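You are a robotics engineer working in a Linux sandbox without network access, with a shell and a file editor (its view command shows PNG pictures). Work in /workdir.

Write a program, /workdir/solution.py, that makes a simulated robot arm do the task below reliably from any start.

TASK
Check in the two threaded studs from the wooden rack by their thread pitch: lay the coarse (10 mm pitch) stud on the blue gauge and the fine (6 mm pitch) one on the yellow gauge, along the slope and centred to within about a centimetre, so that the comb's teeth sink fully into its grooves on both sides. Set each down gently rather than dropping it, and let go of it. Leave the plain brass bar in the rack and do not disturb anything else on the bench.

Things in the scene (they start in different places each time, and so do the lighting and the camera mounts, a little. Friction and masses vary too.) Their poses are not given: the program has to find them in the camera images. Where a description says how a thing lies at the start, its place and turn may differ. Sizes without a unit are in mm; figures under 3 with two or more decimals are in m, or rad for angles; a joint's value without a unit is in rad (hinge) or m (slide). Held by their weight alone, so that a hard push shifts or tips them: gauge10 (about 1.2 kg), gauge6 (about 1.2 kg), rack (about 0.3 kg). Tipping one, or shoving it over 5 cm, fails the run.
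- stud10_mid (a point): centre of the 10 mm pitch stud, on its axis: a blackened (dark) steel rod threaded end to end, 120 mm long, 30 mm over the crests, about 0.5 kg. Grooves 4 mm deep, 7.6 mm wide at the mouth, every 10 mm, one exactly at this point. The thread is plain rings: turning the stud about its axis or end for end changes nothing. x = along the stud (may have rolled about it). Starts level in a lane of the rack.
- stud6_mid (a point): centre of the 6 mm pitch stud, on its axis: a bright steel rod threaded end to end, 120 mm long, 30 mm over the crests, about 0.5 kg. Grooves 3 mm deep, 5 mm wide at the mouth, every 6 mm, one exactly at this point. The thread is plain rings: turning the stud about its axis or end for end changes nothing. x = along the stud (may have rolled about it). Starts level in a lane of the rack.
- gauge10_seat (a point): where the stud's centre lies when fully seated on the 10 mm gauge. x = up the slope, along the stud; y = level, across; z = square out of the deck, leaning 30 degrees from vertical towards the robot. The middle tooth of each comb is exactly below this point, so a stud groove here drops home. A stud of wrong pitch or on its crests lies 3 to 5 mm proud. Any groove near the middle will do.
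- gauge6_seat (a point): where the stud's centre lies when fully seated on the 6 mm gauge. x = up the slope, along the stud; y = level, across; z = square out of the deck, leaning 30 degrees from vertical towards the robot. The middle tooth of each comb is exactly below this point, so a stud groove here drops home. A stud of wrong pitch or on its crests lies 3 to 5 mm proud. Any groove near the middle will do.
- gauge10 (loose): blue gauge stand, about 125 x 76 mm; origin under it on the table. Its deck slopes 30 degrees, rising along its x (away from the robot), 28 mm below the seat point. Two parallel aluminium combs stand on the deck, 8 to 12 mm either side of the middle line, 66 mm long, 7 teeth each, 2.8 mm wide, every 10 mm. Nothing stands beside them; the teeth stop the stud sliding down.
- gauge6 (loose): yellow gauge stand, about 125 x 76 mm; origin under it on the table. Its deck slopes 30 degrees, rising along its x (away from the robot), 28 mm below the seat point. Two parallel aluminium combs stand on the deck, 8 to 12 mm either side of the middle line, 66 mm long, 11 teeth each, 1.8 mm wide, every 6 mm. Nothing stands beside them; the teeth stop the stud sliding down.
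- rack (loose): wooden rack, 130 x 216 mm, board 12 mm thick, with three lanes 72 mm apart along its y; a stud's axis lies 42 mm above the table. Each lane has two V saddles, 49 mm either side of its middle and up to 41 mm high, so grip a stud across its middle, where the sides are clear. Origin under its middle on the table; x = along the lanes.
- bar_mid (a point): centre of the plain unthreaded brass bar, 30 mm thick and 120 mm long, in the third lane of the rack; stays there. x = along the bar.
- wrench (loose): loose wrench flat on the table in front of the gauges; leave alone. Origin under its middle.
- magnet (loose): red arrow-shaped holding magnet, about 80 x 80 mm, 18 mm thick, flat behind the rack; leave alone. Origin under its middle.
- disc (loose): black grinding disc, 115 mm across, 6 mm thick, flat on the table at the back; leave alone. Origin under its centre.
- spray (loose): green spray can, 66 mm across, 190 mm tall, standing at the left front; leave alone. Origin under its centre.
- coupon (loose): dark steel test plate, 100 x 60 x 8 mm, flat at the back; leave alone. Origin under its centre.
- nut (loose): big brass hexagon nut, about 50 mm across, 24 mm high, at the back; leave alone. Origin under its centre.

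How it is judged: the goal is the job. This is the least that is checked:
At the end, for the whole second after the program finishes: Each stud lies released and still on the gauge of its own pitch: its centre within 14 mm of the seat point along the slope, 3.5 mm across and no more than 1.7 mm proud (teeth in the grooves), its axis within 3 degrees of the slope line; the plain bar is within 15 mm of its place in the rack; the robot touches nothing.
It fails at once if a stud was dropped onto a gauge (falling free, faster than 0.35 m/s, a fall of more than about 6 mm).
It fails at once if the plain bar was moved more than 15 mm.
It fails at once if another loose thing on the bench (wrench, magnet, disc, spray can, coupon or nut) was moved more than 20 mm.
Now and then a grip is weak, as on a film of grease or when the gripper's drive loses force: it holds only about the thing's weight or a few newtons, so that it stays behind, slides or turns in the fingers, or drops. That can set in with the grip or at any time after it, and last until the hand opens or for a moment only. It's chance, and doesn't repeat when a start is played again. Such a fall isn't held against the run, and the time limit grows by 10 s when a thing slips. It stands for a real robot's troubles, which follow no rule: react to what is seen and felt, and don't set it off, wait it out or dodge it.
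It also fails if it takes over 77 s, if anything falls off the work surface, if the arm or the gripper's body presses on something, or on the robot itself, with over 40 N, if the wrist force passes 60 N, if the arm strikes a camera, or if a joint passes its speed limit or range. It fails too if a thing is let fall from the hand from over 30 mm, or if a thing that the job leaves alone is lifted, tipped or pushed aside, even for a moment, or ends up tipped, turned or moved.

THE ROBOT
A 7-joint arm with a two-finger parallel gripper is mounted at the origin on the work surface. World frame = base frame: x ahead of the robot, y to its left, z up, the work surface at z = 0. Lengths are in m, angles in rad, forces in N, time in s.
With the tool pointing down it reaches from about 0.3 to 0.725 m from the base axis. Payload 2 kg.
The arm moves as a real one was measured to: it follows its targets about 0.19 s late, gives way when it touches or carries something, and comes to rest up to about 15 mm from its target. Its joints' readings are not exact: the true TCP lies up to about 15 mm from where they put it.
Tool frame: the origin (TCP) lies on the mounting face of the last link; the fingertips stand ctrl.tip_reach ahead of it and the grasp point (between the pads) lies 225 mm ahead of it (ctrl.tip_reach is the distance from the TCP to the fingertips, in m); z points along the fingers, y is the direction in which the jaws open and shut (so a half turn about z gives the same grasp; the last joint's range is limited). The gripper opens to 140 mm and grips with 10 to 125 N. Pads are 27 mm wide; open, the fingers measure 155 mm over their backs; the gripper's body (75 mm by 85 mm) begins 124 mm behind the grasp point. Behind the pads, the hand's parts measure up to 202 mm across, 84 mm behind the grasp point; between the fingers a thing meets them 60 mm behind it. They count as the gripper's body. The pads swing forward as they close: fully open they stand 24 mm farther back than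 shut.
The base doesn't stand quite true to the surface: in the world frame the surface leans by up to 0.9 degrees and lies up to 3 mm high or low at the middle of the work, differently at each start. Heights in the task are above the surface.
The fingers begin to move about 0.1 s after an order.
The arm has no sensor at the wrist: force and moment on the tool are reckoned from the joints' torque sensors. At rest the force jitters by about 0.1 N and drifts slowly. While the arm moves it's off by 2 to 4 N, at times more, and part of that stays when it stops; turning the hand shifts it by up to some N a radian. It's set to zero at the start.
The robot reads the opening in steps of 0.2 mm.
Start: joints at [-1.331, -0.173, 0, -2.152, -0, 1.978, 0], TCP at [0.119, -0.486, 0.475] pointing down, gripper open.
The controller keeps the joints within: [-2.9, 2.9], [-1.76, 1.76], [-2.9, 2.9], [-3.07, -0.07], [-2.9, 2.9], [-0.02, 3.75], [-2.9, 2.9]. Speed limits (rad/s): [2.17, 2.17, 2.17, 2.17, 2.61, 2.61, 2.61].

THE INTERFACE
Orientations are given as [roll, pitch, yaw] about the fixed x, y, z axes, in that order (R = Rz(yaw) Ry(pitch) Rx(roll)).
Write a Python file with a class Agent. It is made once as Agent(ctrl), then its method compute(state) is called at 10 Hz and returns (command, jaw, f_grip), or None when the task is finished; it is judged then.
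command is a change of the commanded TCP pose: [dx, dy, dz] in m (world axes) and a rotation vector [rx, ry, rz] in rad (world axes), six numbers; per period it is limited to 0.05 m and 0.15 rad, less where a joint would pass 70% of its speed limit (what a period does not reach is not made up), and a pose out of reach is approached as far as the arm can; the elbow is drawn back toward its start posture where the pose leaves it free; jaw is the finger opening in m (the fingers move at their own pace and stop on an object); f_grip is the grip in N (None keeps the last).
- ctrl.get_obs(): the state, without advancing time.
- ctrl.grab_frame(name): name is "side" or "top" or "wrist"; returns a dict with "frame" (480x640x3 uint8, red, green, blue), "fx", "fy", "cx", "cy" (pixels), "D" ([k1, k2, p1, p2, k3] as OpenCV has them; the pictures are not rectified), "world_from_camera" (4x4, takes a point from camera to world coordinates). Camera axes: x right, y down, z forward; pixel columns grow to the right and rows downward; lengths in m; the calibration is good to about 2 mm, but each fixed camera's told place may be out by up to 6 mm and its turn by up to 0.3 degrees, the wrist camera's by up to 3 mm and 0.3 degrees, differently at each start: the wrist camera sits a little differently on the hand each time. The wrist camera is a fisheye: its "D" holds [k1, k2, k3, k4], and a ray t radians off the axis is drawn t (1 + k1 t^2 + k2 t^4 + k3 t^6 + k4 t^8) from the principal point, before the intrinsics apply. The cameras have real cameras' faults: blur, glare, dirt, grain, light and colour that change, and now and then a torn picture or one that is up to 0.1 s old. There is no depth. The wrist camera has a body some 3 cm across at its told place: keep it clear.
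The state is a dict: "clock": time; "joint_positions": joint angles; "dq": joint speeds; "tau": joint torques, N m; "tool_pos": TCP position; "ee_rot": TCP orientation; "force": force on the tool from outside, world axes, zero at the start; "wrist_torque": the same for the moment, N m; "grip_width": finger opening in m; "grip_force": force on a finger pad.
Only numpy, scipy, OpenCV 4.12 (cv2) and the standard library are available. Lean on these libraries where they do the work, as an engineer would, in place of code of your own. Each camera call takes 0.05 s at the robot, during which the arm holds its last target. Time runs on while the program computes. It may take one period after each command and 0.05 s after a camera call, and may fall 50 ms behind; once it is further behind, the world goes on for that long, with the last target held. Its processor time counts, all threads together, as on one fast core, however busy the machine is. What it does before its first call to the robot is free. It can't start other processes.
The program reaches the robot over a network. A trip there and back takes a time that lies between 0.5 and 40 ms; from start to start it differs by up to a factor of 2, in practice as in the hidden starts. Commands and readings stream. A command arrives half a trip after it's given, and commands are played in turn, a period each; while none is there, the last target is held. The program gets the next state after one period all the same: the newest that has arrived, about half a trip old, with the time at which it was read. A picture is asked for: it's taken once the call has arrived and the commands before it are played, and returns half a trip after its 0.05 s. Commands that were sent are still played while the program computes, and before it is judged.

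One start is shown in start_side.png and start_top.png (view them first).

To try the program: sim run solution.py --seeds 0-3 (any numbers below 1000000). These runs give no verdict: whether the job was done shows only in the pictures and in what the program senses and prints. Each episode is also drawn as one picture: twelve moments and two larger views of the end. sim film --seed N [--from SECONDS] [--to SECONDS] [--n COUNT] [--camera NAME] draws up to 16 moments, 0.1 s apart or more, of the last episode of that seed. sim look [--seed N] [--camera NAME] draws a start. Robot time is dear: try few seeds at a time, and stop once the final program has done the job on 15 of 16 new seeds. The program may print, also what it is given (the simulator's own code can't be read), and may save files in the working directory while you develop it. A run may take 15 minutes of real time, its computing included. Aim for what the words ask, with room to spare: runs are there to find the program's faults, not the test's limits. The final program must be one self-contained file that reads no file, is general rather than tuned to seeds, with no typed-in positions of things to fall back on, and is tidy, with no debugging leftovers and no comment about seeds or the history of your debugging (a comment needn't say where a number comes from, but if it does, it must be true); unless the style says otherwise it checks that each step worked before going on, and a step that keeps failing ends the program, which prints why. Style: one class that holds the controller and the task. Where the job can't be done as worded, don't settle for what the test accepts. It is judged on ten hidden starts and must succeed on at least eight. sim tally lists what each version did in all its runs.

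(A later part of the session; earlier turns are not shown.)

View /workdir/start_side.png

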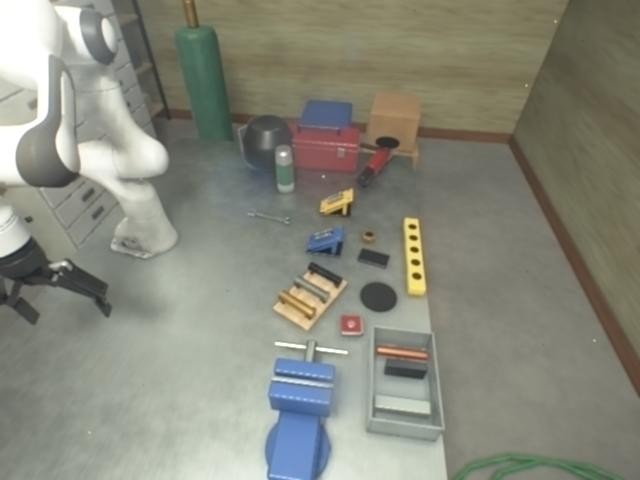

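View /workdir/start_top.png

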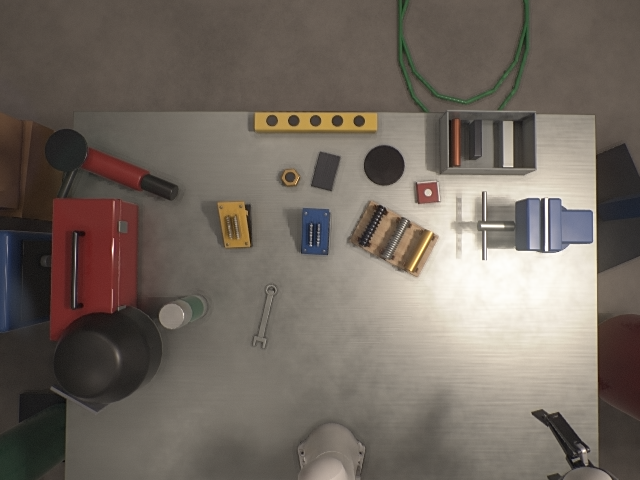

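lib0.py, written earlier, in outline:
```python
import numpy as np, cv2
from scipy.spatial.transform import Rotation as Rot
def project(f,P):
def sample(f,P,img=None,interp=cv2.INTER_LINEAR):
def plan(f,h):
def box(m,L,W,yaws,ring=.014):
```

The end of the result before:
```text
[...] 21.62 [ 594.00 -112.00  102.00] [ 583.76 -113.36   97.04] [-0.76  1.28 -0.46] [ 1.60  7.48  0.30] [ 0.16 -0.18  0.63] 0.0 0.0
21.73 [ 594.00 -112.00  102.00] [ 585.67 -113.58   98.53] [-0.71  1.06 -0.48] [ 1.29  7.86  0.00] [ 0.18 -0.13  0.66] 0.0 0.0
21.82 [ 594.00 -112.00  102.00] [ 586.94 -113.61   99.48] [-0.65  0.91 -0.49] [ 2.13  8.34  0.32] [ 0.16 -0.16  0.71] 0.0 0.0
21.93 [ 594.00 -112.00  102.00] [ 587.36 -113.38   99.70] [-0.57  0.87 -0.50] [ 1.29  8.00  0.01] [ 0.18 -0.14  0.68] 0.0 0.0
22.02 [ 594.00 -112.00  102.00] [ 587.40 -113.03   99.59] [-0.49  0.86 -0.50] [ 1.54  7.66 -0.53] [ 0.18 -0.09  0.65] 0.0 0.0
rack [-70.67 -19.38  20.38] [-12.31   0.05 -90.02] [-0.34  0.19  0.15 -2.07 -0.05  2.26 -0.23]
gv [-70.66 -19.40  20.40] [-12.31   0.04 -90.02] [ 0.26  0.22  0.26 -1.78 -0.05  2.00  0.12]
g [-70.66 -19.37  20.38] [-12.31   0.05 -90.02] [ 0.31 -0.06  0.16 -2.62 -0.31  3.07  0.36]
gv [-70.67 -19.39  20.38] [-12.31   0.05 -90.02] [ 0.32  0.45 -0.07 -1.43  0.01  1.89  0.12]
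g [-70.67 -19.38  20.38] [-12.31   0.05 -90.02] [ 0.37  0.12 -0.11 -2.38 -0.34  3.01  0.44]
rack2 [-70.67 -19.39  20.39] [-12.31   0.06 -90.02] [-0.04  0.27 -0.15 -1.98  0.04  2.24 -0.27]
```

```bash
cd /workdir; cat > solution.py <<'E'
"""Lay two threaded studs from a rack on the comb gauges of their own pitch.

The top camera says roughly where things are. Everything exact is measured with
the wrist camera, close up, so that the arm's and the cameras' errors cancel.

Poses are 4x4 matrices with x along the stud and z upward. The "hand" pose lies
at the grasp point with z pointing back at the wrist, so it equals the pose of a
well gripped stud, and that of the gauge's seat when the stud is home.
"""
from collections import deque

import cv2
import numpy as np
from scipy.ndimage import gaussian_filter, gaussian_filter1d, uniform_filter1d
from scipy.optimize import least_squares
from scipy.spatial.transform import Rotation

PERIOD = 0.1
GRASP_REACH = 0.225

COARSE, FINE = 0.010, 0.006             # a stud and its gauge go by their pitch
GROOVE_DEPTH = {COARSE: 0.004, FINE: 0.003}
STUD_LENGTH, STUD_RADIUS = 0.120, 0.015
RACK_SIZE, BOARD_HEIGHT, LANE_HEIGHT = (0.130, 0.216), 0.012, 0.042
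SLOPE, SEAT_ABOVE_DECK = np.radians(30), 0.028
# The gauge's deck and its four screw heads, as measured in wrist camera pictures.
DECK_SIZE, DECK_HEIGHT = (0.135, 0.0686), 0.062
SCREW_AT, SCREW_RADIUS = (0.056, 0.026, 0.002), 0.004


class Agent:
    # ---------------------------------------------------------------- geometry

    @staticmethod
    def pose(x=0.0, y=0.0, z=0.0, yaw=0.0, rise=0.0, roll=0.0):
        """A pose whose x axis heads along `yaw` and climbs at the angle `rise`."""
        T = np.eye(4)
        T[:3, :3] = Rotation.from_euler("ZYX", [yaw, -rise, roll]).as_matrix()
        T[:3, 3] = x, y, z
        return T

    @staticmethod
    def parts(T):
        """The inverse of pose(): x, y, z, yaw, rise, roll."""
        return np.r_[T[:3, 3], Rotation.from_matrix(T[:3, :3]).as_euler("ZYX") * [1, -1, 1]]

    @staticmethod
    def change(start, end):
        """Shift and rotation vector, in world axes, that lead from one pose to another."""
        turn = Rotation.from_matrix(end[:3, :3] @ start[:3, :3].T)
        return np.r_[end[:3, 3] - start[:3, 3], turn.as_rotvec()]

    @staticmethod
    def changed(start, change):
        """The inverse of change()."""
        T = start.copy()
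        T[:3, :3] = Rotation.from_rotvec(change[3:]).as_matrix() @ start[:3, :3]
        T[:3, 3] += change[:3]
        return T

    @staticmethod
    def points(T, x, y, z=0.0):
        """World points from (broadcast) coordinates in the frame T."""
        return np.stack(np.broadcast_arrays(x, y, z), -1) @ T[:3, :3].T + T[:3, 3]

    # ------------------------------------------------------------------ vision

    @staticmethod
    def project(view, points):
        """Pixel positions of world points."""
        T, D = view["world_from_camera"], view["D"]
        x, y, z = np.moveaxis((points - T[:3, 3]) @ T[:3, :3], -1, 0)
        if len(D) == 4:
            r = np.hypot(x, y) + 1e-12
            t = np.arctan2(r, z)
            scale = t * np.polyval([*D[::-1], 1], t * t) / r
            u, v = x * scale, y * scale
        else:
            x, y = x / z, y / z
            r2 = x * x + y * y
            scale = np.polyval([D[4], D[1], D[0], 1], r2)
            u = x * scale + 2 * D[2] * x * y + D[3] * (r2 + 2 * x * x)
            v = y * scale + 2 * D[3] * x * y + D[2] * (r2 + 2 * y * y)
        return np.stack([u * view["fx"] + view["cx"], v * view["fy"] + view["cy"]], -1)

    def colours(self, view, points):
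        """The picture's colours at a 2D array of world points."""
        pixels = self.project(view, points).astype(np.float32)
        return cv2.remap(view["frame"].astype(np.float32), pixels, None, cv2.INTER_CUBIC,
                         borderMode=cv2.BORDER_REPLICATE).clip(0, 255)

    @staticmethod
    def tint(image, blue):
        """How blue, or else how yellow, each pixel is (0 to 1) beside the grey bench."""
        level = np.log(cv2.GaussianBlur(image, (0, 0), 0.6) + 12)
        level -= np.median(level - level.mean(-1, keepdims=True), axis=(0, 1))
        r, g, b = np.moveaxis(level, -1, 0)
        if blue:
            tint = np.minimum(b - r, 2 * (b - g))
        else:
            tint = np.minimum(r, g) - b - np.maximum(0, (r - g) - 1.2 * (g - b))
        return np.clip((tint - 0.04) / 0.16, 0, 1)

    @staticmethod
    def box_scores(image, cell, size, yaw):
        """At each pixel, how well a bright rectangle on a dark ground fits there."""
        rim = 0.014
        n = int((np.hypot(*size) / 2 + 1.5 * rim) / cell)
        x, y = np.mgrid[-n:n + 1, -n:n + 1] * cell
        outside = np.maximum(abs(x * np.cos(yaw) + y * np.sin(yaw)) - size[0] / 2,
                             abs(y * np.cos(yaw) - x * np.sin(yaw)) - size[1] / 2)
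        body = np.clip(0.5 - outside / cell, 0, 1)
        border = body * (outside > -rim)
        ground = np.clip(0.5 - (outside - rim) / cell, 0, 1) - body
        kernel = (body / body.sum() + border / border.sum()) / 2 - 1.5 * ground / ground.sum()
        return cv2.filter2D(image, -1, kernel.astype(np.float32), borderType=cv2.BORDER_REPLICATE)

    def find_box(self, view, plane, reach, cell, size, blue, turns, ignore=None):
        """Pose and score of the best tinted rectangle within `reach` (x, y) of a plane's origin."""
        x, y = np.mgrid[-reach[0]:reach[0]:cell, -reach[1]:reach[1]:cell]
        points = self.points(plane, x, y)
        tint = self.tint(self.colours(view, points), blue)
        if ignore is not None:
            tint[ignore(points)] = 0
        scores = np.array([self.box_scores(tint, cell, size, yaw) for yaw in turns])
        k, i, j = np.unravel_index(scores.argmax(), scores.shape)
        return plane @ self.pose(x[i, j], y[i, j], yaw=turns[k]), scores.max()

    def find_deck(self, view, seat, pitch):
        """The seat's pose to a few millimetres, from one that is good to a few centimetres."""
        deck, _ = self.find_box(view, seat @ self.pose(z=-SEAT_ABOVE_DECK), (0.13, 0.10), 0.002,
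                                DECK_SIZE, pitch == COARSE, np.radians(np.arange(-14, 15, 2)))
        x, y, z, yaw = self.parts(deck)[:4]
        across = deck[:3, 1]
        yaw = (2 * yaw + np.arctan2(-across[0], across[1])) / 3
        return self.pose(x, y, z, yaw, SLOPE) @ self.pose(z=SEAT_ABOVE_DECK)

    @staticmethod
    def deck_outline():
        """Points where the deck's paint ends, in the seat's frame, and the ways off the paint."""
        length, width = DECK_SIZE
        outline = []
        for side in (-1, 1):
            outline += [(x * length, side * width / 2, 0, 0, side, 0)
                        for x in np.linspace(-0.47, 0.47, 36)]
            outline += [(side * length / 2, y * width, 0, side, 0, 0)
                        for y in np.linspace(-0.44, 0.44, 18)]
            for end in (-1, 1):
                for angle in np.arange(16) * np.pi / 8:
                    inward = np.array([np.cos(angle), np.sin(angle), 0])
                    rim = np.multiply(SCREW_AT, (end, side, 1)) - SCREW_RADIUS * inward
                    outline.append((*rim, *inward))
        outline = np.array(outline)
        return outline[:, :3] - [0, 0, SEAT_ABOVE_DECK], outline[:, 3:]

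    def fit_deck(self, view, seat, pitch, reaches, stud=None):
        """Fit the deck's outline to the picture, leaving out what a stud and the fingers hide.

        Returns the seat's pose and the share of the outline that lies on an edge.
        """
        local, normals = self.deck_outline()
        if stud is not None:
            eye = (np.linalg.inv(stud) @ view["world_from_camera"])[:3, 3]
            rays = self.points(np.linalg.inv(stud) @ seat, *local.T) - eye
            x, y, _ = (eye - rays * eye[2] / rays[:, 2:]).T
            free = (x < -0.064) | ((abs(y) > 0.017) & (x < -0.022)) | ((abs(y) > 0.028) & (x < 0))
            local, normals = local[free], normals[free]
        guess = self.parts(seat)
        fit = guess
        for reach in reaches:
            seat = self.pose(*fit)
            points, outward = self.points(seat, *local.T), normals @ seat[:3, :3].T
            steps = np.arange(-reach - 0.003, reach + 0.003, 0.0002)
            strips = self.colours(view, points[:, None] + steps[:, None] * outward[:, None])
            paint = strips @ ([-1, 0, 1] if pitch == COARSE else [0.5, 0.5, -1])
            fading = np.maximum(0, -gaussian_filter1d(paint, 5, axis=1, order=1))
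            contrast = np.linalg.norm(gaussian_filter1d(strips, 3, axis=1, order=1), axis=-1)
            best = (fading * np.sqrt(contrast) * (abs(steps) <= reach)).argmax(1)
            edges = self.project(view, points + steps[best, None] * outward)
            along = self.project(view, points + 1e-3 * np.cross(outward, seat[:3, 2]))
            along -= self.project(view, points)
            across = along[:, ::-1] * [1, -1] / np.linalg.norm(along, axis=1, keepdims=True)

            def misfit(p):
                pixels = self.project(view, self.points(self.pose(*p, *guess[4:]), *local.T))
                return ((pixels - edges) * across).sum(1)

            fit = np.r_[least_squares(misfit, fit[:4], loss="cauchy", f_scale=300 * reach,
                                      x_scale=[1, 1, 1, 20]).x, guess[4:]]
        return self.pose(*fit), np.mean(abs(misfit(fit[:4])) < 0.8)

    def find_rings(self, view, centre, reach, pitch, turns):
        """Rough poses of the likeliest level studs of a pitch near a point, best first."""
        cell, shrink = 0.00125, 3
        n = int((reach + 0.07) / cell / shrink) * shrink
        axis = (np.arange(-n, n) + 0.5) * cell
        plane = self.pose(*centre)
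        grey = np.log(self.colours(view, self.points(plane, axis[:, None], axis)).mean(-1) + 15)
        grey -= cv2.GaussianBlur(grey, (0, 0), 0.4 * pitch / cell)
        grey /= np.sqrt(cv2.GaussianBlur(grey * grey, (0, 0), 0.006 / cell) + 0.1 ** 2)
        scores = []
        for yaw in turns:
            phase = 2j * np.pi / pitch * axis
            wave = np.outer(np.exp(phase * np.cos(yaw)), np.exp(phase * np.sin(yaw)))
            rings = (grey * wave.astype(np.complex64))[..., None].view(np.float32)
            rings = cv2.resize(rings, (2 * n // shrink,) * 2, interpolation=cv2.INTER_AREA)
            rings = np.linalg.norm(cv2.GaussianBlur(rings, (0, 0), 0.007 / cell / shrink), axis=-1)
            scores.append(self.box_scores(rings, cell * shrink, (STUD_LENGTH, 0.036), yaw))
        best, which = np.max(scores, 0), np.argmax(scores, 0)
        axis = axis.reshape(-1, shrink).mean(1)
        found = []
        for _ in range(3):
            i, j = np.unravel_index(best.argmax(), best.shape)
            found.append(plane @ self.pose(axis[i], axis[j], yaw=turns[which[i, j]]))
            best[np.hypot(axis[:, None] - axis[i], axis - axis[j]) < 0.045] = -1
        return found

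    def unwrap(self, view, stud, along, across, radius):
        """Colours on the side of a cylinder about the stud's axis that faces the camera."""
        height = np.sqrt(np.maximum(0, radius ** 2 - across ** 2))
        return self.colours(view, self.points(self.facing(view, stud), along[:, None], across, height))

    def facing(self, view, stud):
        """The stud's pose rolled so that the camera lies in its x-z plane."""
        _, y, z = (np.linalg.inv(stud) @ view["world_from_camera"])[:3, 3]
        return stud @ self.pose(roll=np.arctan2(-y, z))

    def fit_sides(self, view, stud, pitch, held):
        """Centre the pose between the stud's two flanks. A held stud is parallel to the pads."""
        step = 0.0005
        along = np.arange(-0.056, -0.024 if held else 0.052, step)
        across = np.arange(-60, 61) * step
        radius = STUD_RADIUS - 0.4 * GROOVE_DEPTH[pitch]
        level = np.log(self.unwrap(view, stud, along, across, 0) + 15)
        grey = level.mean(-1, keepdims=True)
        window = round(pitch / step)
        ripple = abs(grey - uniform_filter1d(grey, window, axis=0))
        look = np.concatenate([0.5 * grey, 3 * (level - grey), 2 * ripple], -1)
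        look = uniform_filter1d(look, window, axis=0)[::8]
        edge = np.sqrt(np.linalg.norm(gaussian_filter1d(look, 3, axis=1, order=1), axis=-1))
        shifts = np.arange(-0.009, 0.009, 0.0002)[:, None]
        turns = np.zeros(1) if held else np.radians(np.arange(-9, 9.1, 0.2))
        score = sum(np.interp(shifts + turns * x + side, across, row)
                    for x, row in zip(along[::8], edge) for side in (-radius, radius))
        i, j = np.unravel_index(score.argmax(), score.shape)
        fit = self.parts(self.facing(view, stud) @ self.pose(y=shifts[i, 0], yaw=turns[j]))
        return self.pose(*fit[:4], *self.parts(stud)[4:])

    def fit_end(self, view, stud, pitch):
        """Slide the pose along the stud to where the rings stop repeating at its near end."""
        step = 0.0002
        n = round(pitch / step)
        along = np.arange(-0.115, 0.02, step)
        core = STUD_RADIUS - GROOVE_DEPTH[pitch]
        level = np.log(self.unwrap(view, stud, along, np.arange(-14, 15) * 0.001, core) + 15)
        unlike = np.sqrt(np.linalg.norm(level[:-n] - level[n:], axis=-1))
        ripple = np.sqrt(np.linalg.norm(level[:-n] - level[n // 2:n // 2 - n], axis=-1))
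        threaded = uniform_filter1d((ripple - unlike).mean(1), n)
        unlike = unlike[:, 5:-5].mean(1)
        ends = np.flatnonzero(abs(along + STUD_LENGTH / 2) < 0.025)

        def drop(signal, width):
            total = np.cumsum(signal)
            return (2 * total[ends] - total[ends - width] - total[ends + width]) / width

        score = drop(unlike, n) + drop(unlike, 8) - drop(threaded, 120)
        return stud @ self.pose(along[ends[score.argmax()]] + STUD_LENGTH / 2)

    def fit_rings(self, view, stud, pitch, rises):
        """Find the stud's distance, and its best rise, from the spacing of its rings.

        Also returns how regular the rings are (0 to 1) on the worst third of the stud.
        """
        step = 0.0005
        along = np.arange(-0.056, 0.046, step)
        radius = STUD_RADIUS - 0.25 * GROOVE_DEPTH[pitch]
        grey = np.log(self.unwrap(view, stud, along, np.arange(-14, 15) * 0.001, radius).mean(-1) + 15)
        grey = gaussian_filter1d(grey, 0.1 * pitch / step, axis=0)
        grey -= uniform_filter1d(grey, round(pitch / step), axis=0)
        grey /= np.sqrt(gaussian_filter(grey * grey, (pitch / step, 1)) + 0.03 ** 2)
        facing = self.facing(view, stud)
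        x, _, z = (np.linalg.inv(facing) @ view["world_from_camera"])[:3, 3]
        # Each candidate keeps the near end on its line of sight.
        near = -STUD_LENGTH / 2
        scales = np.arange(0.85, 1.15, 0.002)
        scores = []
        for rise in rises:
            true = (along - near) * z / (z * np.cos(rise) + (along - x) * np.sin(rise))
            waves = np.exp(2j * np.pi / pitch * np.outer(scales, true))
            scores.append((abs(waves @ grey) ** 2).sum(1))
        i, j = np.unravel_index(np.argmax(scores), np.shape(scores))
        end = self.pose(x + (near - x) * scales[j], 0, z * (1 - scales[j]))
        old = self.parts(stud)
        fit = self.pose(*(facing @ end)[:3, 3], old[3], old[4] + rises[i], old[5]) @ self.pose(-near)
        rings = grey * np.exp(2j * np.pi / pitch * scales[j] * along)[:, None]
        return fit, min(2 * np.mean(abs(part.mean(0)) ** 2) for part in np.array_split(rings, 3))

    def fit_stud(self, view, stud, pitch, held=False, rises=(0.0,)):
        """Refine a stud's pose. Also returns how clearly it shows rings of this pitch."""
        for _ in range(3):
            stud = self.fit_sides(view, stud, pitch, held)
            stud, clarity = self.fit_rings(view, stud, pitch, rises)
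            stud = self.fit_end(view, stud, pitch)
        return stud, clarity
E
cp solution.py vis0.py
cat > t4.py <<'E'
from solution import *
import lib0,pickle,glob,time
np.set_printoptions(precision=1,suppress=True,linewidth=170)
A=Agent.__new__(Agent);U=np.array([1e3]*3+[57.3]*3);I=[]
for n in sorted(glob.glob('d/p1*')):
    log,p=pickle.load(open(n,'rb'));F=[q[2] for q in p];r,b,y=lib0.survey(F[0])
    for g,f,pi in((b,F[4],COARSE),(y,F[6],FINE)):
        s=A.pose(g[1],g[2],DECK_HEIGHT,g[3],SLOPE)@A.pose(z=.028);s=A.find_deck(F[0],s,pi);print('top',A.parts(s)*U)
        t=time.process_time();s=A.find_deck(f,s,pi);print('  ',A.parts(s)*U);s,q=A.fit_deck(f,s,pi,(.006,.003,.0015));print('  ',A.parts(s)*U,q,time.process_time()-t)
    for f in(F[2],F[7]):
      for pi in(COARSE,FINE):
        t=time.process_time();C=A.find_rings(f,[r[1],r[2],.042],.1,pi,r[3]+np.radians([-6,0,6]));print(pi,time.process_time()-t)
        for k,c in enumerate(C):
            t=time.process_time();s,q=A.fit_stud(f,c,pi);print('    ',A.parts(c)[:4]*U[:4],A.parts(s)[:4]*U[:4],round(q,2),round(time.process_time()-t,3),A.parts(A.fit_stud(f,s,pi,rises=np.radians(np.arange(-8,8.1,.5)))[0])*U if k==0 else '')
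            if k==0:
                im=A.unwrap(f,s,np.arange(-.075,.075,.00025),np.arange(-.03,.03,.00025),0)[...,::-1].copy();im=255*(im/255)**.7
                im[[60,540],::3]=(0,0,255);im[::3,[60,180]]=(0,0,255);I.append(im)
cv2.imwrite('m.png',np.hstack(I))
E
OMP_NUM_THREADS=1 python3 t4.py
```

View /workdir/m.png

```text
top [534.5 296.2  86.2  15.5  30.   -0. ]
   [544.5 299.   92.2  15.5  30.   -0. ]
   [547.  299.2  90.3  15.7  30.    0. ] 0.9767441860465116 0.09935063999999993
top [666.6 180.3  91.2   3.8  30.    0. ]
   [675.3 180.3  96.2   5.9  30.    0. ]
   [680.9 180.2  90.6   4.4  30.    0. ] 0.9302325581395349 0.09489314900000001
0.01 0.034082818000000126
     [ 730.9 -200.1   42.     4. ] [ 717.9 -203.3   23.    -7.8] 0.03 0.069 [ 703.6 -203.9   15.9  -15.2  -18.    -0. ]
     [ 603.4 -128.9   42.    10. ] [ 581.8 -129.2   49.2    5.9] 0.47 0.058 
     [ 730.9 -140.1   42.     4. ] [ 696.5 -124.2   57.5   -6.9] 0.05 0.072 
0.006 0.02916537099999994
     [ 558.4 -207.6   42.    10. ] [ 588.7 -205.5   45.4    2.6] 0.05 0.074 [ 581.8 -198.6   71.2   -2.1  -14.5   -0. ]
     [ 599.6 -132.6   42.    10. ] [ 586.7 -138.    -1.8    5.7] 0.4 0.061 
     [ 554.6 -140.1   42.    10. ] [ 520.8 -142.4   10.8    3.9] 0.01 0.057 
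0.01 0.019413976000000055
     [644.6   9.9  42.   10. ] [643.4  -5.3  41.   30.3] 0.01 0.055 [692.9   8.1   2.9  46.7  -3.5   0. ]
     [ 547.1 -211.4   42.    -2. ] [ 531.2 -245.1  -15.2    3.9] 0.02 0.05 
     [ 730.9 -158.9   42.    10. ] [ 687.1 -155.4   47.4   -4.7] 0.08 0.066 
0.006 0.025855619000000107
     [ 577.1 -207.6   42.    10. ] [ 587.8 -204.    44.7    4.7] 0.24 0.074 [ 588.8 -205.6   41.4    6.5    4.5   -0. ]
     [ 730.9 -158.9   42.    10. ] [ 768.3 -189.7  -32.2    8.8] 0.13 0.048 
     [ 569.6 -136.4   42.    10. ] [ 585.8 -137.3   -1.7    5.7] 0.08 0.064 
top [510.   41.5  86.2 -14.1  30.    0. ]
   [515.3  48.4  88.2 -14.1  30.    0. ]
   [517.4  47.6  88.5 -14.5  30.   -0. ] 0.9244186046511628 0.07934037400000005
top [548.4 199.5  85.2  -6.3  30.    0. ]
   [554.8 210.9  88.2  -6.3  30.    0. ]
   [554.  210.4  90.1  -7.3  30.    0. ] 0.9127906976744186 0.06989262399999996
0.01 0.02330436899999988
     [ 636.4 -260.6   42.   -16. ] [ 624.4 -255.    43.5  -16.6] 0.47 0.059 [ 622.  -254.6   41.7  -17.     1.     0. ]
     [ 591.4 -249.4   42.   -16. ] [ 624.3 -255.    43.8  -16.6] 0.47 0.041 
     [ 778.9 -294.4   42.   -16. ] [ 782.5 -314.1   66.7  -21.2] 0.05 0.043 
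0.006 0.014997600000000055
     [ 568.9 -316.9   42.   -16. ] [ 558.8 -319.2   47.8  -17.3] 0.03 0.043 [ 558.8 -318.4   49.8  -18.1   -1.5   -0. ]
     [ 613.9 -331.9   42.   -16. ] [ 600.3 -333.9   45.   -17.9] 0.06 0.043 
     [ 636.4 -264.4   42.   -16. ] [ 621.7 -261.8   -5.8  -16. ] 0.28 0.046 
0.01 0.020553041000000327
     [ 602.6 -253.1   42.   -16. ] [ 620.4 -253.8   43.5  -16.4] 0.19 0.059 [ 621.4 -256.4   45.5  -15.6   -5.     0. ]
     [ 647.6 -268.1   42.   -22. ] [ 620.4 -253.8   43.4  -16.4] 0.19 0.057 
     [ 718.9 -238.1   42.   -16. ] [ 735.9 -236.3   49.8  -13.4] 0.1 0.056 
0.006 0.0242266579999999
     [ 602.6 -331.9   42.   -16. ] [ 600.3 -331.1   45.8  -15.6] 0.38 0.065 [ 600.4 -330.7   45.6  -15.1   -0.     0. ]
     [ 557.6 -316.9   42.   -16. ] [ 600.3 -330.7   46.1  -16. ] 0.37 0.075 
     [ 647.6 -343.1   42.   -16. ] [ 600.4 -330.5   45.9  -15.6] 0.42 0.064 
[ WARN:0@4.974] global loadsave.cpp:1063 imwrite_ Unsupported depth image for selected encoder is fallbacked to CV_8U.
```

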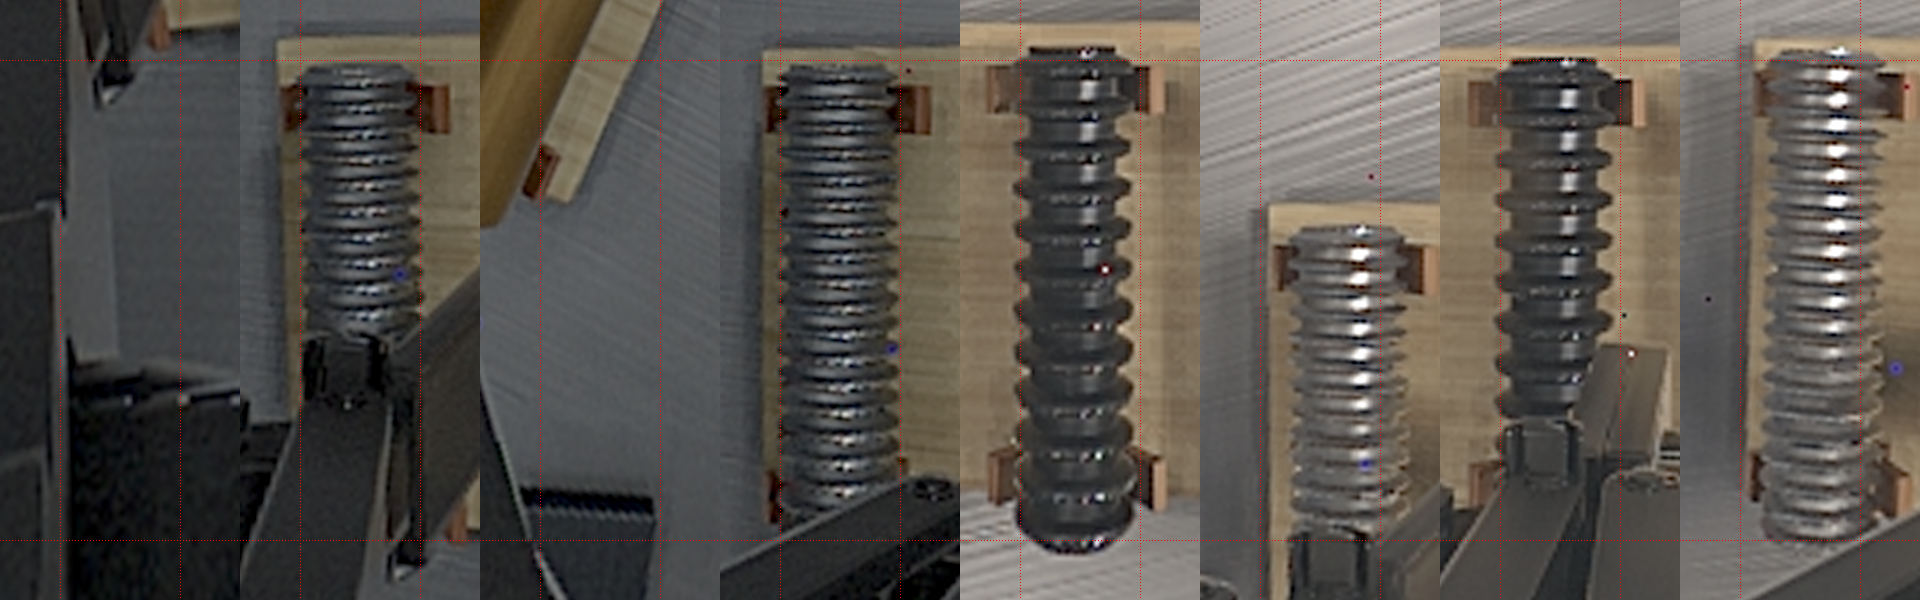

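```bash
cd /workdir; python3 - <<'E'
s=open('vis0.py').read()
s=s.replace("""        found = []
        for _ in range(3):""","""        best[np.maximum(abs(axis[:, None]), abs(axis)) > reach] = -1
        found = []
        for _ in range(3):""").replace("0.0686), 0.062","0.0686), 0.065")
s=s.replace('''class Agent:
''','''class Agent:
    def __init__(self, ctrl):
        self.ctrl = ctrl
        self.hand_from_tool = self.pose(z=GRASP_REACH, roll=np.pi)      # its own inverse
        self.sense(ctrl.get_obs())
        self.goal = self.sent = self.hand
        self.recent_goals = deque([self.goal] * 5, maxlen=5)
        self.trim = np.zeros(6)
        self.jaw, self.grip = 0.14, 60
        self.task = self.run()

    def compute(self, state):
        self.sense(state)
        try:
            return next(self.task, None)
        except RuntimeError as reason:
            print(f"Stopped: {reason}")
            return None

    def sense(self, state):
        self.state = state
        roll, pitch, yaw = state["ee_rot"]
        self.hand = self.pose(*state["tool_pos"], yaw, -pitch, roll) @ self.hand_from_tool

    def step(self, goal, free=True):
        if free and np.linalg.norm(self.change(self.recent_goals[0], goal)[:3]) < 0.015:
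            self.trim += 0.2 * self.change(self.hand, self.recent_goals[2])
            self.trim = np.clip(self.trim, *np.outer([-1, 1], [0.03] * 3 + [0.08] * 3))
        self.goal = goal
        self.recent_goals.append(goal)
        before, self.sent = self.sent, self.changed(goal, self.trim)
        command = self.change(before @ self.hand_from_tool, self.sent @ self.hand_from_tool)
        return command, self.jaw, self.grip

    def hold(self, seconds, free=True):
        for _ in range(round(seconds / PERIOD)):
            yield self.step(self.goal, free)

    def move(self, *path, speed=0.3, free=True):
        start = self.goal
        legs = np.diff([self.change(start, T) for T in (start, *path)], axis=0)
        lengths = np.linalg.norm(legs[:, :3], axis=1) + 0.2 * np.linalg.norm(legs[:, 3:], axis=1)
        spans = 0.3 + lengths / speed
        overlaps = np.r_[0, 0.45 * np.minimum(spans[1:], spans[:-1])]
        ends = np.cumsum(spans - overlaps)
        for t in np.arange(PERIOD, ends[-1] + PERIOD, PERIOD):
            u = np.clip((t - ends) / spans + 1, 0, 1)
            yield self.step(self.changed(start, u * u * (3 - 2 * u) @ legs), free)

    def settle(self, tolerance):
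        yield from self.hold(0.3)
        for _ in range(15):
            before = self.hand
            yield self.step(self.goal)
            if all(np.linalg.norm(self.change(self.hand, T)[:3]) < tolerance for T in (self.goal, before)):
                return

    def look(self, camera="wrist"):
        return self.ctrl.grab_frame(camera)

    def above(self, T, z=0.16):
        T = T.copy()
        T[2, 3] = max(z, T[2, 3])
        return T

    def run(self):
        U = np.array([1e3] * 3 + [57.3] * 3)
        rel = lambda a, b: self.parts(np.linalg.inv(a) @ b) * U
        top = self.look("top")
        rack, _ = self.find_box(top, self.pose(0.52, 0, BOARD_HEIGHT), (0.28, 0.5), 0.005, RACK_SIZE, False, np.radians(np.arange(-60, 61, 4)))
        def on_rack(p):
            return (abs(((p - rack[:3, 3]) @ rack[:3, :3])[..., :2]) < np.add(RACK_SIZE, 0.02) / 2).all(-1)
        seats = {}
        for pitch in (COARSE, FINE):
            d, _ = self.find_box(top, self.pose(0.52, 0, DECK_HEIGHT), (0.28, 0.5), 0.005, (0.122, 0.074), pitch == COARSE, np.radians(np.arange(-36, 37, 6)), on_rack)
            seats[pitch] = self.find_deck(top, d @ self.pose(rise=SLOPE) @ self.pose(z=SEAT_ABOVE_DECK), pitch)
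        for pitch in sorted(seats, key=lambda p: -seats[p][1, 3]):
            seat = seats[pitch]
            self.jaw = 0.1
            yield from self.move(self.above(self.goal), self.above(seat @ self.pose(0.02, 0, 0.05), 0.2), seat @ self.pose(0.02, 0, 0.05), speed=0.4)
            yield from self.settle(0.003)
            v = self.look()
            seat, q = self.fit_deck(v, self.find_deck(v, seat, pitch), pitch, (0.006, 0.003, 0.0015))
            print(self.state['clock'], 'seat', self.parts(seat) * U, q)
            self.jaw = 0.14
            lanes = rack @ self.pose(z=0.03)
            yield from self.move(self.above(self.goal), self.above(lanes @ self.pose(0.02)), lanes @ self.pose(0.02, 0, 0.09), speed=0.4)
            yield from self.settle(0.003)
            v = self.look()
            C = [self.fit_stud(v, c, pitch) for c in self.find_rings(v, lanes[:3, 3], 0.1, pitch, self.parts(rack)[3] + np.radians([0]))]
            stud, q = max((c for c in C if abs(c[0][2, 3] - 0.042) < 0.02), key=lambda c: c[1])
            print(self.state['clock'], 'stud', self.parts(stud) * U, q)
            self.jaw = 0.062
            yield from self.move(stud @ self.pose(z=0.045))
            yield from self.settle(0.002)
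            stud, q = self.fit_stud(self.look(), stud, pitch)
            print(self.state['clock'], 'stud', self.parts(stud) * U, q)
            yield from self.move(stud, speed=0.1)
            yield from self.settle(0.001)
            stud, q = self.fit_stud(self.look(), stud, pitch)
            print(self.state['clock'], 'stud', self.parts(stud) * U, q, rel(self.hand, stud))
            self.jaw = 0.0
            yield from self.hold(0.7, False)
            stud, q = self.fit_stud(self.look(), self.hand, pitch, True)
            print(self.state['clock'], 'held', q, rel(self.hand, stud))
            held = np.linalg.inv(self.hand) @ stud
            hover = seat @ self.pose(z=0.016) @ np.linalg.inv(held)
            yield from self.move(self.above(self.goal), self.above(hover @ self.pose(z=0.05)), hover)
            yield from self.settle(0.001)
            v = self.look()
            stud, q = self.fit_stud(v, self.hand @ held, pitch, True)
            held = np.linalg.inv(self.hand) @ stud
            seat, q2 = self.fit_deck(v, seat, pitch, (0.005, 0.003, 0.0015), stud)
            print(self.state['clock'], 'held', q, rel(self.hand, stud), 'seat', self.parts(seat) * U, q2)
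            yield from self.move(seat @ self.pose(z=0.010) @ np.linalg.inv(held))
            yield from self.settle(0.0005)
            zero = self.state['force']
            def show(tag):
                print('  ', tag, rel(seat, self.goal @ held)[:3], rel(seat, self.hand @ held), (self.state['force'] - zero) @ seat[:3, :3])
            for _ in range(20):
                yield self.step(self.goal @ self.pose(z=-0.001), False)
                show('down')
                if (self.state['force'] - zero) @ seat[:3, 2] > 7:
                    break
            g = self.goal
            for x in [0, 0, 0, 1, 2, 3, 4, 4, 3, 2, 1, 0, -1, -2, -3, -4, -4, -3, -2, -1, 0, 0, 0, 0]:
                yield self.step(g @ self.pose(x * 0.001), False)
                show('wig')
            for jaw in (0, 0.06):
                self.jaw = jaw
                yield from self.hold(0.6 if jaw else 0.1, False)
                v = self.look()
                stud, q = self.fit_stud(v, seat, pitch, not jaw)
                seat, q2 = self.fit_deck(v, seat, pitch, (0.003, 0.0015), stud)
                print(self.state['clock'], 'lies', q, q2, rel(seat, stud))
            yield from self.move(seat @ self.pose(0.02, 0, 0.05))
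            self.jaw = 0.1
            yield from self.settle(0.002)
            v = self.look()
            stud, q = self.fit_stud(v, seat, pitch)
            seat, q2 = self.fit_deck(v, seat, pitch, (0.003, 0.0015))
            print(self.state['clock'], 'lies', q, q2, rel(seat, stud))

''')
open('solution.py','w').write(s)
E
cat > tail.py <<'E'

import pickle as _p, time as _t, sys as _s
np.set_printoptions(precision=1,suppress=True,linewidth=200,floatmode='fixed')
_A=Agent
class Agent(_A):
    def __init__(s,c):
        s._log=[];s._calls=[];s._name='d/r_%s_%d.pkl'%(TAG,_t.time()*1e6);super().__init__(c)
    def compute(s,st):
        r=None
        try:
            r=super().compute(st);s._log.append((st,s.goal,s.hand,s.sent,s.jaw))
        finally:
            if r is None or st['clock']>76.8: _p.dump((s._log,s._calls),open(s._name,'wb'))
            if r is None: print(s._name)
        return r
def _wrap(n):
    def f(s,*a,**k):
        r=getattr(_A,n)(s,*a,**k);s._calls.append((n,s.state['clock'],s.hand,s.jaw,a,k,r));return r
    setattr(Agent,n,f)
for _n in('fit_stud','fit_deck','look'):_wrap(_n)
E
cat > go.sh <<'E'
# usage: go.sh tag seeds [extra file]
(cat solution.py; echo "TAG='$1'"; cat tail.py $3) > dev.py; sim run dev.py --seeds $2
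E
bash go.sh a 3-3
```

```text
seed 3: ran (52.84 s, 0.18 s of it while the program computed)
  peaks (forces smoothed over 0.04 s; joint_speed as a share of its limit): {'wrist_N': 8.4, 'joint_speed': 0.69}
  printed:
    4.6333 seat [526.9 351.9  87.8   2.7  30.0   0.0] 0.9709302325581395
    8.4 stud [ 421.9 -392.9   45.9   -2.3   -0.0    0.0] 0.4357973042326005
    11.025 stud [ 420.2 -391.7   42.9   -0.7   -0.0    0.0] 0.3579288666210243
    12.9917 stud [ 420.3 -389.3   45.1   -1.5   -0.0    0.0] 0.24511636283845314 [-0.3  1.9  1.8 -0.8 -0.1 -0.1]
    13.7583 held 0.2914625100564587 [-0.2  2.2  0.2 -0.0 -0.0  0.0]
    18.925 held 0.25104037608353863 [-20.9  -6.2   8.3  -0.0  -0.0   0.0] seat [523.2 353.1  90.3   3.5  30.0   0.0] 0.8717948717948718
       down [-0.0  0.0  9.0] [-0.6  1.6  9.0  0.1  0.2 -0.1] [ 0.3 -0.6  0.6]
       down [-0.0  0.0  8.0] [-1.2  1.5  8.9  0.1  0.1 -0.1] [ 1.1 -0.9  0.6]
       down [-0.0  0.0  7.0] [-1.0  1.5  8.8  0.1  0.0 -0.0] [ 0.5 -0.7  1.9]
       down [-0.0  0.0  6.0] [-1.0  1.4  8.8  0.0  0.0  0.0] [ 0.0 -1.0  3.0]
       down [-0.0  0.0  5.0] [-0.9  1.4  8.7 -0.0 -0.0  0.1] [-0.1 -1.1  4.2]
       down [-0.0  0.0  4.0] [-0.8  1.3  8.7 -0.0 -0.1  0.1] [ 0.3 -1.0  4.7]
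       down [-0.0  0.0  3.0] [-0.4  1.3  8.6 -0.1 -0.1  0.2] [ 0.1 -0.5  4.4]
       down [-0.0  0.0  2.0] [-0.1  1.3  8.3 -0.1 -0.0  0.2] [-0.1 -0.6  4.8]
       down [-0.0  0.0  1.0] [ 0.4  1.3  8.0 -0.0  0.0  0.2] [-0.2 -0.7  5.1]
       down [-0.0  0.0  0.0] [ 0.9  1.4  7.6 -0.0  0.1  0.2] [ 0.1 -1.3  5.9]
       down [-0.0  0.0 -1.0] [ 1.3  1.5  7.3 -0.0  0.1  0.1] [ 0.6 -1.0  6.3]
       down [-0.0  0.0 -2.0] [1.8 1.7 7.0 0.0 0.2 0.1] [ 0.4 -1.0  7.4]
       wig [-0.0  0.0 -2.0] [2.2 1.9 6.7 0.0 0.2 0.1] [ 0.1 -1.3  8.0]
       wig [-0.0  0.0 -2.0] [2.7 2.0 6.4 0.0 0.2 0.1] [-0.0 -1.4  7.8]
       wig [-0.0  0.0 -2.0] [3.0 2.1 6.2 0.0 0.3 0.1] [ 0.0 -1.4  7.9]
       wig [ 1.0  0.0 -2.0] [3.3 2.2 6.1 0.0 0.3 0.1] [ 0.1 -1.0  7.6]
       wig [ 2.0  0.0 -2.0] [3.6 2.3 6.0 0.0 0.3 0.2] [ 0.0 -1.0  7.1]
       wig [ 3.0  0.0 -2.0] [3.9 2.3 5.9 0.1 0.3 0.2] [ 0.2 -1.1  6.4]
       wig [ 4.0  0.0 -2.0] [4.2 2.4 5.7 0.1 0.4 0.2] [ 0.2 -1.0  5.8]
       wig [ 4.0  0.0 -2.0] [4.5 2.4 5.5 0.1 0.4 0.2] [-0.1 -0.4  5.5]
       wig [ 3.0  0.0 -2.0] [4.8 2.5 5.4 0.1 0.4 0.2] [ 0.2 -0.4  5.4]
       wig [ 2.0  0.0 -2.0] [5.1 2.5 5.2 0.1 0.4 0.2] [ 0.3 -0.8  5.8]
       wig [ 1.0  0.0 -2.0] [5.2 2.5 5.1 0.1 0.4 0.2] [ 0.4 -0.6  6.0]
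       wig [-0.0  0.0 -2.0] [5.3 2.5 5.1 0.0 0.4 0.2] [ 0.3 -0.6  6.3]
       wig [-1.0  0.0 -2.0] [5.3 2.4 5.1 0.0 0.4 0.2] [ 0.5 -0.5  6.8]
       wig [-2.0  0.0 -2.0] [ 5.3  2.4  5.1 -0.0  0.3  0.3] [ 0.5 -0.5  7.3]
       wig [-3.0  0.0 -2.0] [ 5.2  2.4  5.0 -0.0  0.3  0.3] [ 1.1 -0.9  8.1]
       wig [-4.0  0.0 -2.0] [ 5.1  2.4  5.0 -0.0  0.3  0.3] [ 1.6 -1.3  9.1]
       wig [-4.0  0.0 -2.0] [ 5.1  2.5  5.0 -0.0  0.3  0.3] [ 2.1 -1.6  9.5]
       wig [-3.0  0.0 -2.0] [ 5.1  2.4  5.0 -0.0  0.3  0.4] [ 2.0 -1.6  9.9]
       wig [-2.0  0.0 -2.0] [ 5.1  2.4  5.0 -0.0  0.3  0.4] [ 1.6 -1.6 10.1]
       wig [-1.0  0.0 -2.0] [ 5.2  2.4  5.0 -0.0  0.3  0.4] [ 1.3 -1.6 10.2]
       wig [-0.0  0.0 -2.0] [ 5.4  2.5  5.0 -0.0  0.3  0.4] [ 1.2 -1.4  8.8]
       wig [-0.0  0.0 -2.0] [ 5.7  2.5  4.9 -0.0  0.3  0.4] [ 0.8 -0.8  8.2]
       wig [-0.0  0.0 -2.0] [ 5.9  2.6  4.8 -0.0  0.3  0.4] [ 0.4 -0.6  7.9]
       wig [-0.0  0.0 -2.0] [ 6.1  2.6  4.6 -0.0  0.4  0.4] [ 0.2 -0.9  7.9]
    24.8917 lies 0.18828358344347512 0.6590909090909091 [-2.0 17.5  6.0 -1.9  0.0 -1.1]
    25.5583 lies 0.12150345717281409 0.4393939393939394 [ -1.5  -4.0 -17.0   1.5   0.0   0.9]
    27.225 lies 0.6743539588755912 0.5581395348837209 [22.9 -0.2 -0.9  1.5  0.0  0.9]
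    29.8917 seat [659.3  69.3  89.7  -3.6  30.0  -0.0] 0.9534883720930233
    33.1583 stud [ 425.8 -249.5   38.9   -0.6   -0.0    0.0] 0.32139660865413167
    35.075 stud [ 416.5 -246.4   42.2   -0.4   -0.0    0.0] 0.18625726887520355
    37.2417 stud [ 430.0 -248.0   45.4   -6.8   -0.0    0.0] 0.1881046901015922 [13.2 -1.4  3.8 -6.0 -0.2  0.1]
    38.0083 held 0.1391581342161502 [12.7 -0.2  0.1 -0.0 -0.0 -0.0]
    42.475 held 0.23589764753786238 [-1.9  1.3  9.1  0.0 -0.0  0.0] seat [646.7  75.0 110.3  -5.7  30.0  -0.0] 0.6
       down [-0.0 -0.0  9.0] [ 0.5 -0.8 12.1  0.0  0.0 -0.2] [0.0 0.1 0.0]
       down [-0.0 -0.0  8.0] [ 0.6 -0.8 12.1  0.0  0.0 -0.2] [-0.0 -0.1  0.1]
       down [-0.0 -0.0  7.0] [ 0.6 -1.1 12.1  0.0  0.0 -0.2] [-0.4  0.0  0.3]
       down [-0.0 -0.0  6.0] [ 0.3 -1.4 11.7  0.0  0.0 -0.3] [ 0.1 -0.4 -0.2]
       down [-0.0 -0.0  5.0] [-0.3 -1.8 11.1  0.0 -0.1 -0.3] [ 1.1 -0.4 -0.4]
       down [-0.0 -0.0  4.0] [-1.0 -2.1 10.2  0.1 -0.1 -0.4] [ 0.5  0.4 -0.1]
       down [-0.0 -0.0  3.0] [-1.5 -2.4  9.3  0.1 -0.2 -0.4] [ 1.0  0.7 -0.5]
       down [-0.0 -0.0  2.0] [-1.8 -2.7  8.4  0.1 -0.3 -0.5] [ 1.2  0.2 -0.1]
       down [-0.0 -0.0  1.0] [-1.9 -2.9  7.4  0.1 -0.3 -0.6] [ 0.8  0.2 -0.0]
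       down [-0.0 -0.0  0.0] [-2.0 -3.1  6.5  0.1 -0.4 -0.6] [0.8 0.6 0.3]
       down [-0.0 -0.0 -1.0] [-2.1 -3.3  5.5  0.2 -0.4 -0.7] [1.5 0.6 0.3]
       down [-0.0 -0.0 -2.0] [-2.2 -3.5  4.5  0.2 -0.4 -0.7] [ 1.6 -0.1  0.5]
       down [-0.0 -0.0 -3.0] [-2.4 -3.7  3.6  0.2 -0.5 -0.8] [ 1.3 -0.5  0.3]
       down [-0.0 -0.0 -4.0] [-2.5 -3.9  2.6  0.2 -0.5 -0.8] [ 0.8 -1.4  0.3]
       down [-0.0 -0.0 -5.0] [-2.7 -4.1  1.7  0.2 -0.6 -0.9] [ 1.2 -1.3  0.5]
       down [-0.0 -0.0 -6.0] [-2.8 -4.3  0.7  0.2 -0.6 -1.0] [ 1.0 -0.6  0.5]
       down [-0.0 -0.0 -7.0] [-2.9 -4.5 -0.2  0.2 -0.7 -1.0] [ 1.9 -1.1  0.4]
       down [-0.0 -0.0 -8.0] [-3.1 -4.7 -1.2  0.2 -0.7 -1.1] [ 1.6 -1.1 -0.3]
       down [-0.0 -0.0 -9.0] [-3.2 -4.9 -2.1  0.2 -0.8 -1.1] [ 1.9 -1.6  0.4]
       down [ -0.0  -0.0 -10.0] [-3.4 -5.0 -3.1  0.1 -0.8 -1.2] [ 2.1 -1.2  0.6]
       wig [ -0.0  -0.0 -10.0] [-3.5 -5.2 -4.0  0.1 -0.9 -1.2] [ 2.4 -1.3 -0.1]
       wig [ -0.0  -0.0 -10.0] [-3.6 -5.3 -4.8  0.1 -0.9 -1.3] [ 2.5 -1.0  0.1]
       wig [ -0.0  -0.0 -10.0] [-3.7 -5.3 -5.2  0.0 -0.9 -1.3] [ 2.3 -0.8  0.5]
       wig [  1.0  -0.0 -10.0] [-3.6 -5.3 -5.4  0.0 -1.0 -1.3] [ 2.4 -0.9  0.1]
       wig [  2.0  -0.0 -10.0] [-3.3 -5.2 -5.3 -0.0 -0.9 -1.3] [ 1.7 -0.9  0.1]
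       wig [  3.0  -0.0 -10.0] [-2.5 -5.0 -5.1 -0.0 -0.9 -1.3] [ 1.1 -1.6 -0.3]
       wig [  4.0  -0.0 -10.0] [-1.4 -4.8 -5.0 -0.0 -0.9 -1.2] [ 1.1 -1.0 -0.1]
       wig [  4.0  -0.0 -10.0] [-0.2 -4.7 -4.9 -0.0 -0.8 -1.2] [ 1.1 -1.1 -0.1]
       wig [  3.0  -0.0 -10.0] [ 0.7 -4.7 -5.0 -0.0 -0.8 -1.2] [ 0.9 -2.0  0.1]
       wig [  2.0  -0.0 -10.0] [ 0.8 -4.8 -5.1  0.0 -0.8 -1.2] [ 0.8 -2.0 -0.1]
       wig [  1.0  -0.0 -10.0] [ 0.6 -4.9 -5.3  0.0 -0.8 -1.2] [ 1.2 -1.7 -0.0]
       wig [ -0.0  -0.0 -10.0] [ 0.3 -4.9 -5.6  0.1 -0.8 -1.3] [ 1.4 -0.8 -0.1]
       wig [ -1.0  -0.0 -10.0] [-0.1 -4.9 -5.9  0.2 -0.9 -1.3] [ 1.2 -1.3 -0.5]
       wig [ -2.0  -0.0 -10.0] [-0.4 -4.9 -6.1  0.2 -0.9 -1.4] [ 1.2 -1.2 -0.2]
       wig [ -3.0  -0.0 -10.0] [-0.6 -4.9 -6.4  0.3 -0.9 -1.4] [ 1.5 -1.2 -0.5]
       wig [ -4.0  -0.0 -10.0] [-0.8 -4.9 -6.6  0.3 -0.9 -1.5] [ 1.8 -0.6 -0.2]
       wig [ -4.0  -0.0 -10.0] [-1.0 -4.9 -6.8  0.4 -0.9 -1.5] [ 2.0 -0.4  0.0]
       wig [ -3.0  -0.0 -10.0] [-1.3 -4.8 -7.0  0.4 -0.9 -1.5] [1.5 0.1 0.1]
       wig [ -2.0  -0.0 -10.0] [-1.4 -4.8 -7.0  0.4 -0.9 -1.5] [1.5 0.1 0.3]
       wig [ -1.0  -0.0 -10.0] [-1.4 -4.8 -7.0  0.4 -0.9 -1.5] [ 1.5 -0.1  0.4]
       wig [ -0.0  -0.0 -10.0] [-1.3 -4.9 -7.0  0.4 -0.9 -1.5] [ 1.7 -0.0  0.4]
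       wig [ -0.0  -0.0 -10.0] [-1.2 -5.0 -7.0  0.2 -0.9 -1.5] [1.5 0.2 0.2]
       wig [ -0.0  -0.0 -10.0] [-1.2 -5.1 -7.0  0.1 -0.9 -1.5] [1.9 0.2 0.1]
       wig [ -0.0  -0.0 -10.0] [-1.1 -5.0 -7.0  0.1 -0.9 -1.5] [ 2.0 -0.0 -0.1]
    49.2417 lies 0.19933077797402995 0.6896551724137931 [-7.8 -8.6 -9.0  0.2  0.0  0.1]
    49.9083 lies 0.22237096215822613 0.5135135135135135 [ -7.4   1.7 -23.2  -0.2   0.0  -0.1]
    51.475 lies 0.36267016548398706 0.7732558139534884 [-6.2 -0.1 -8.1 -0.2  0.0 -0.1]
    d/r_a_1799215967404247.pkl
seed 3 drawn, picture: /workdir/pics/film_5_3.png
1 run
```

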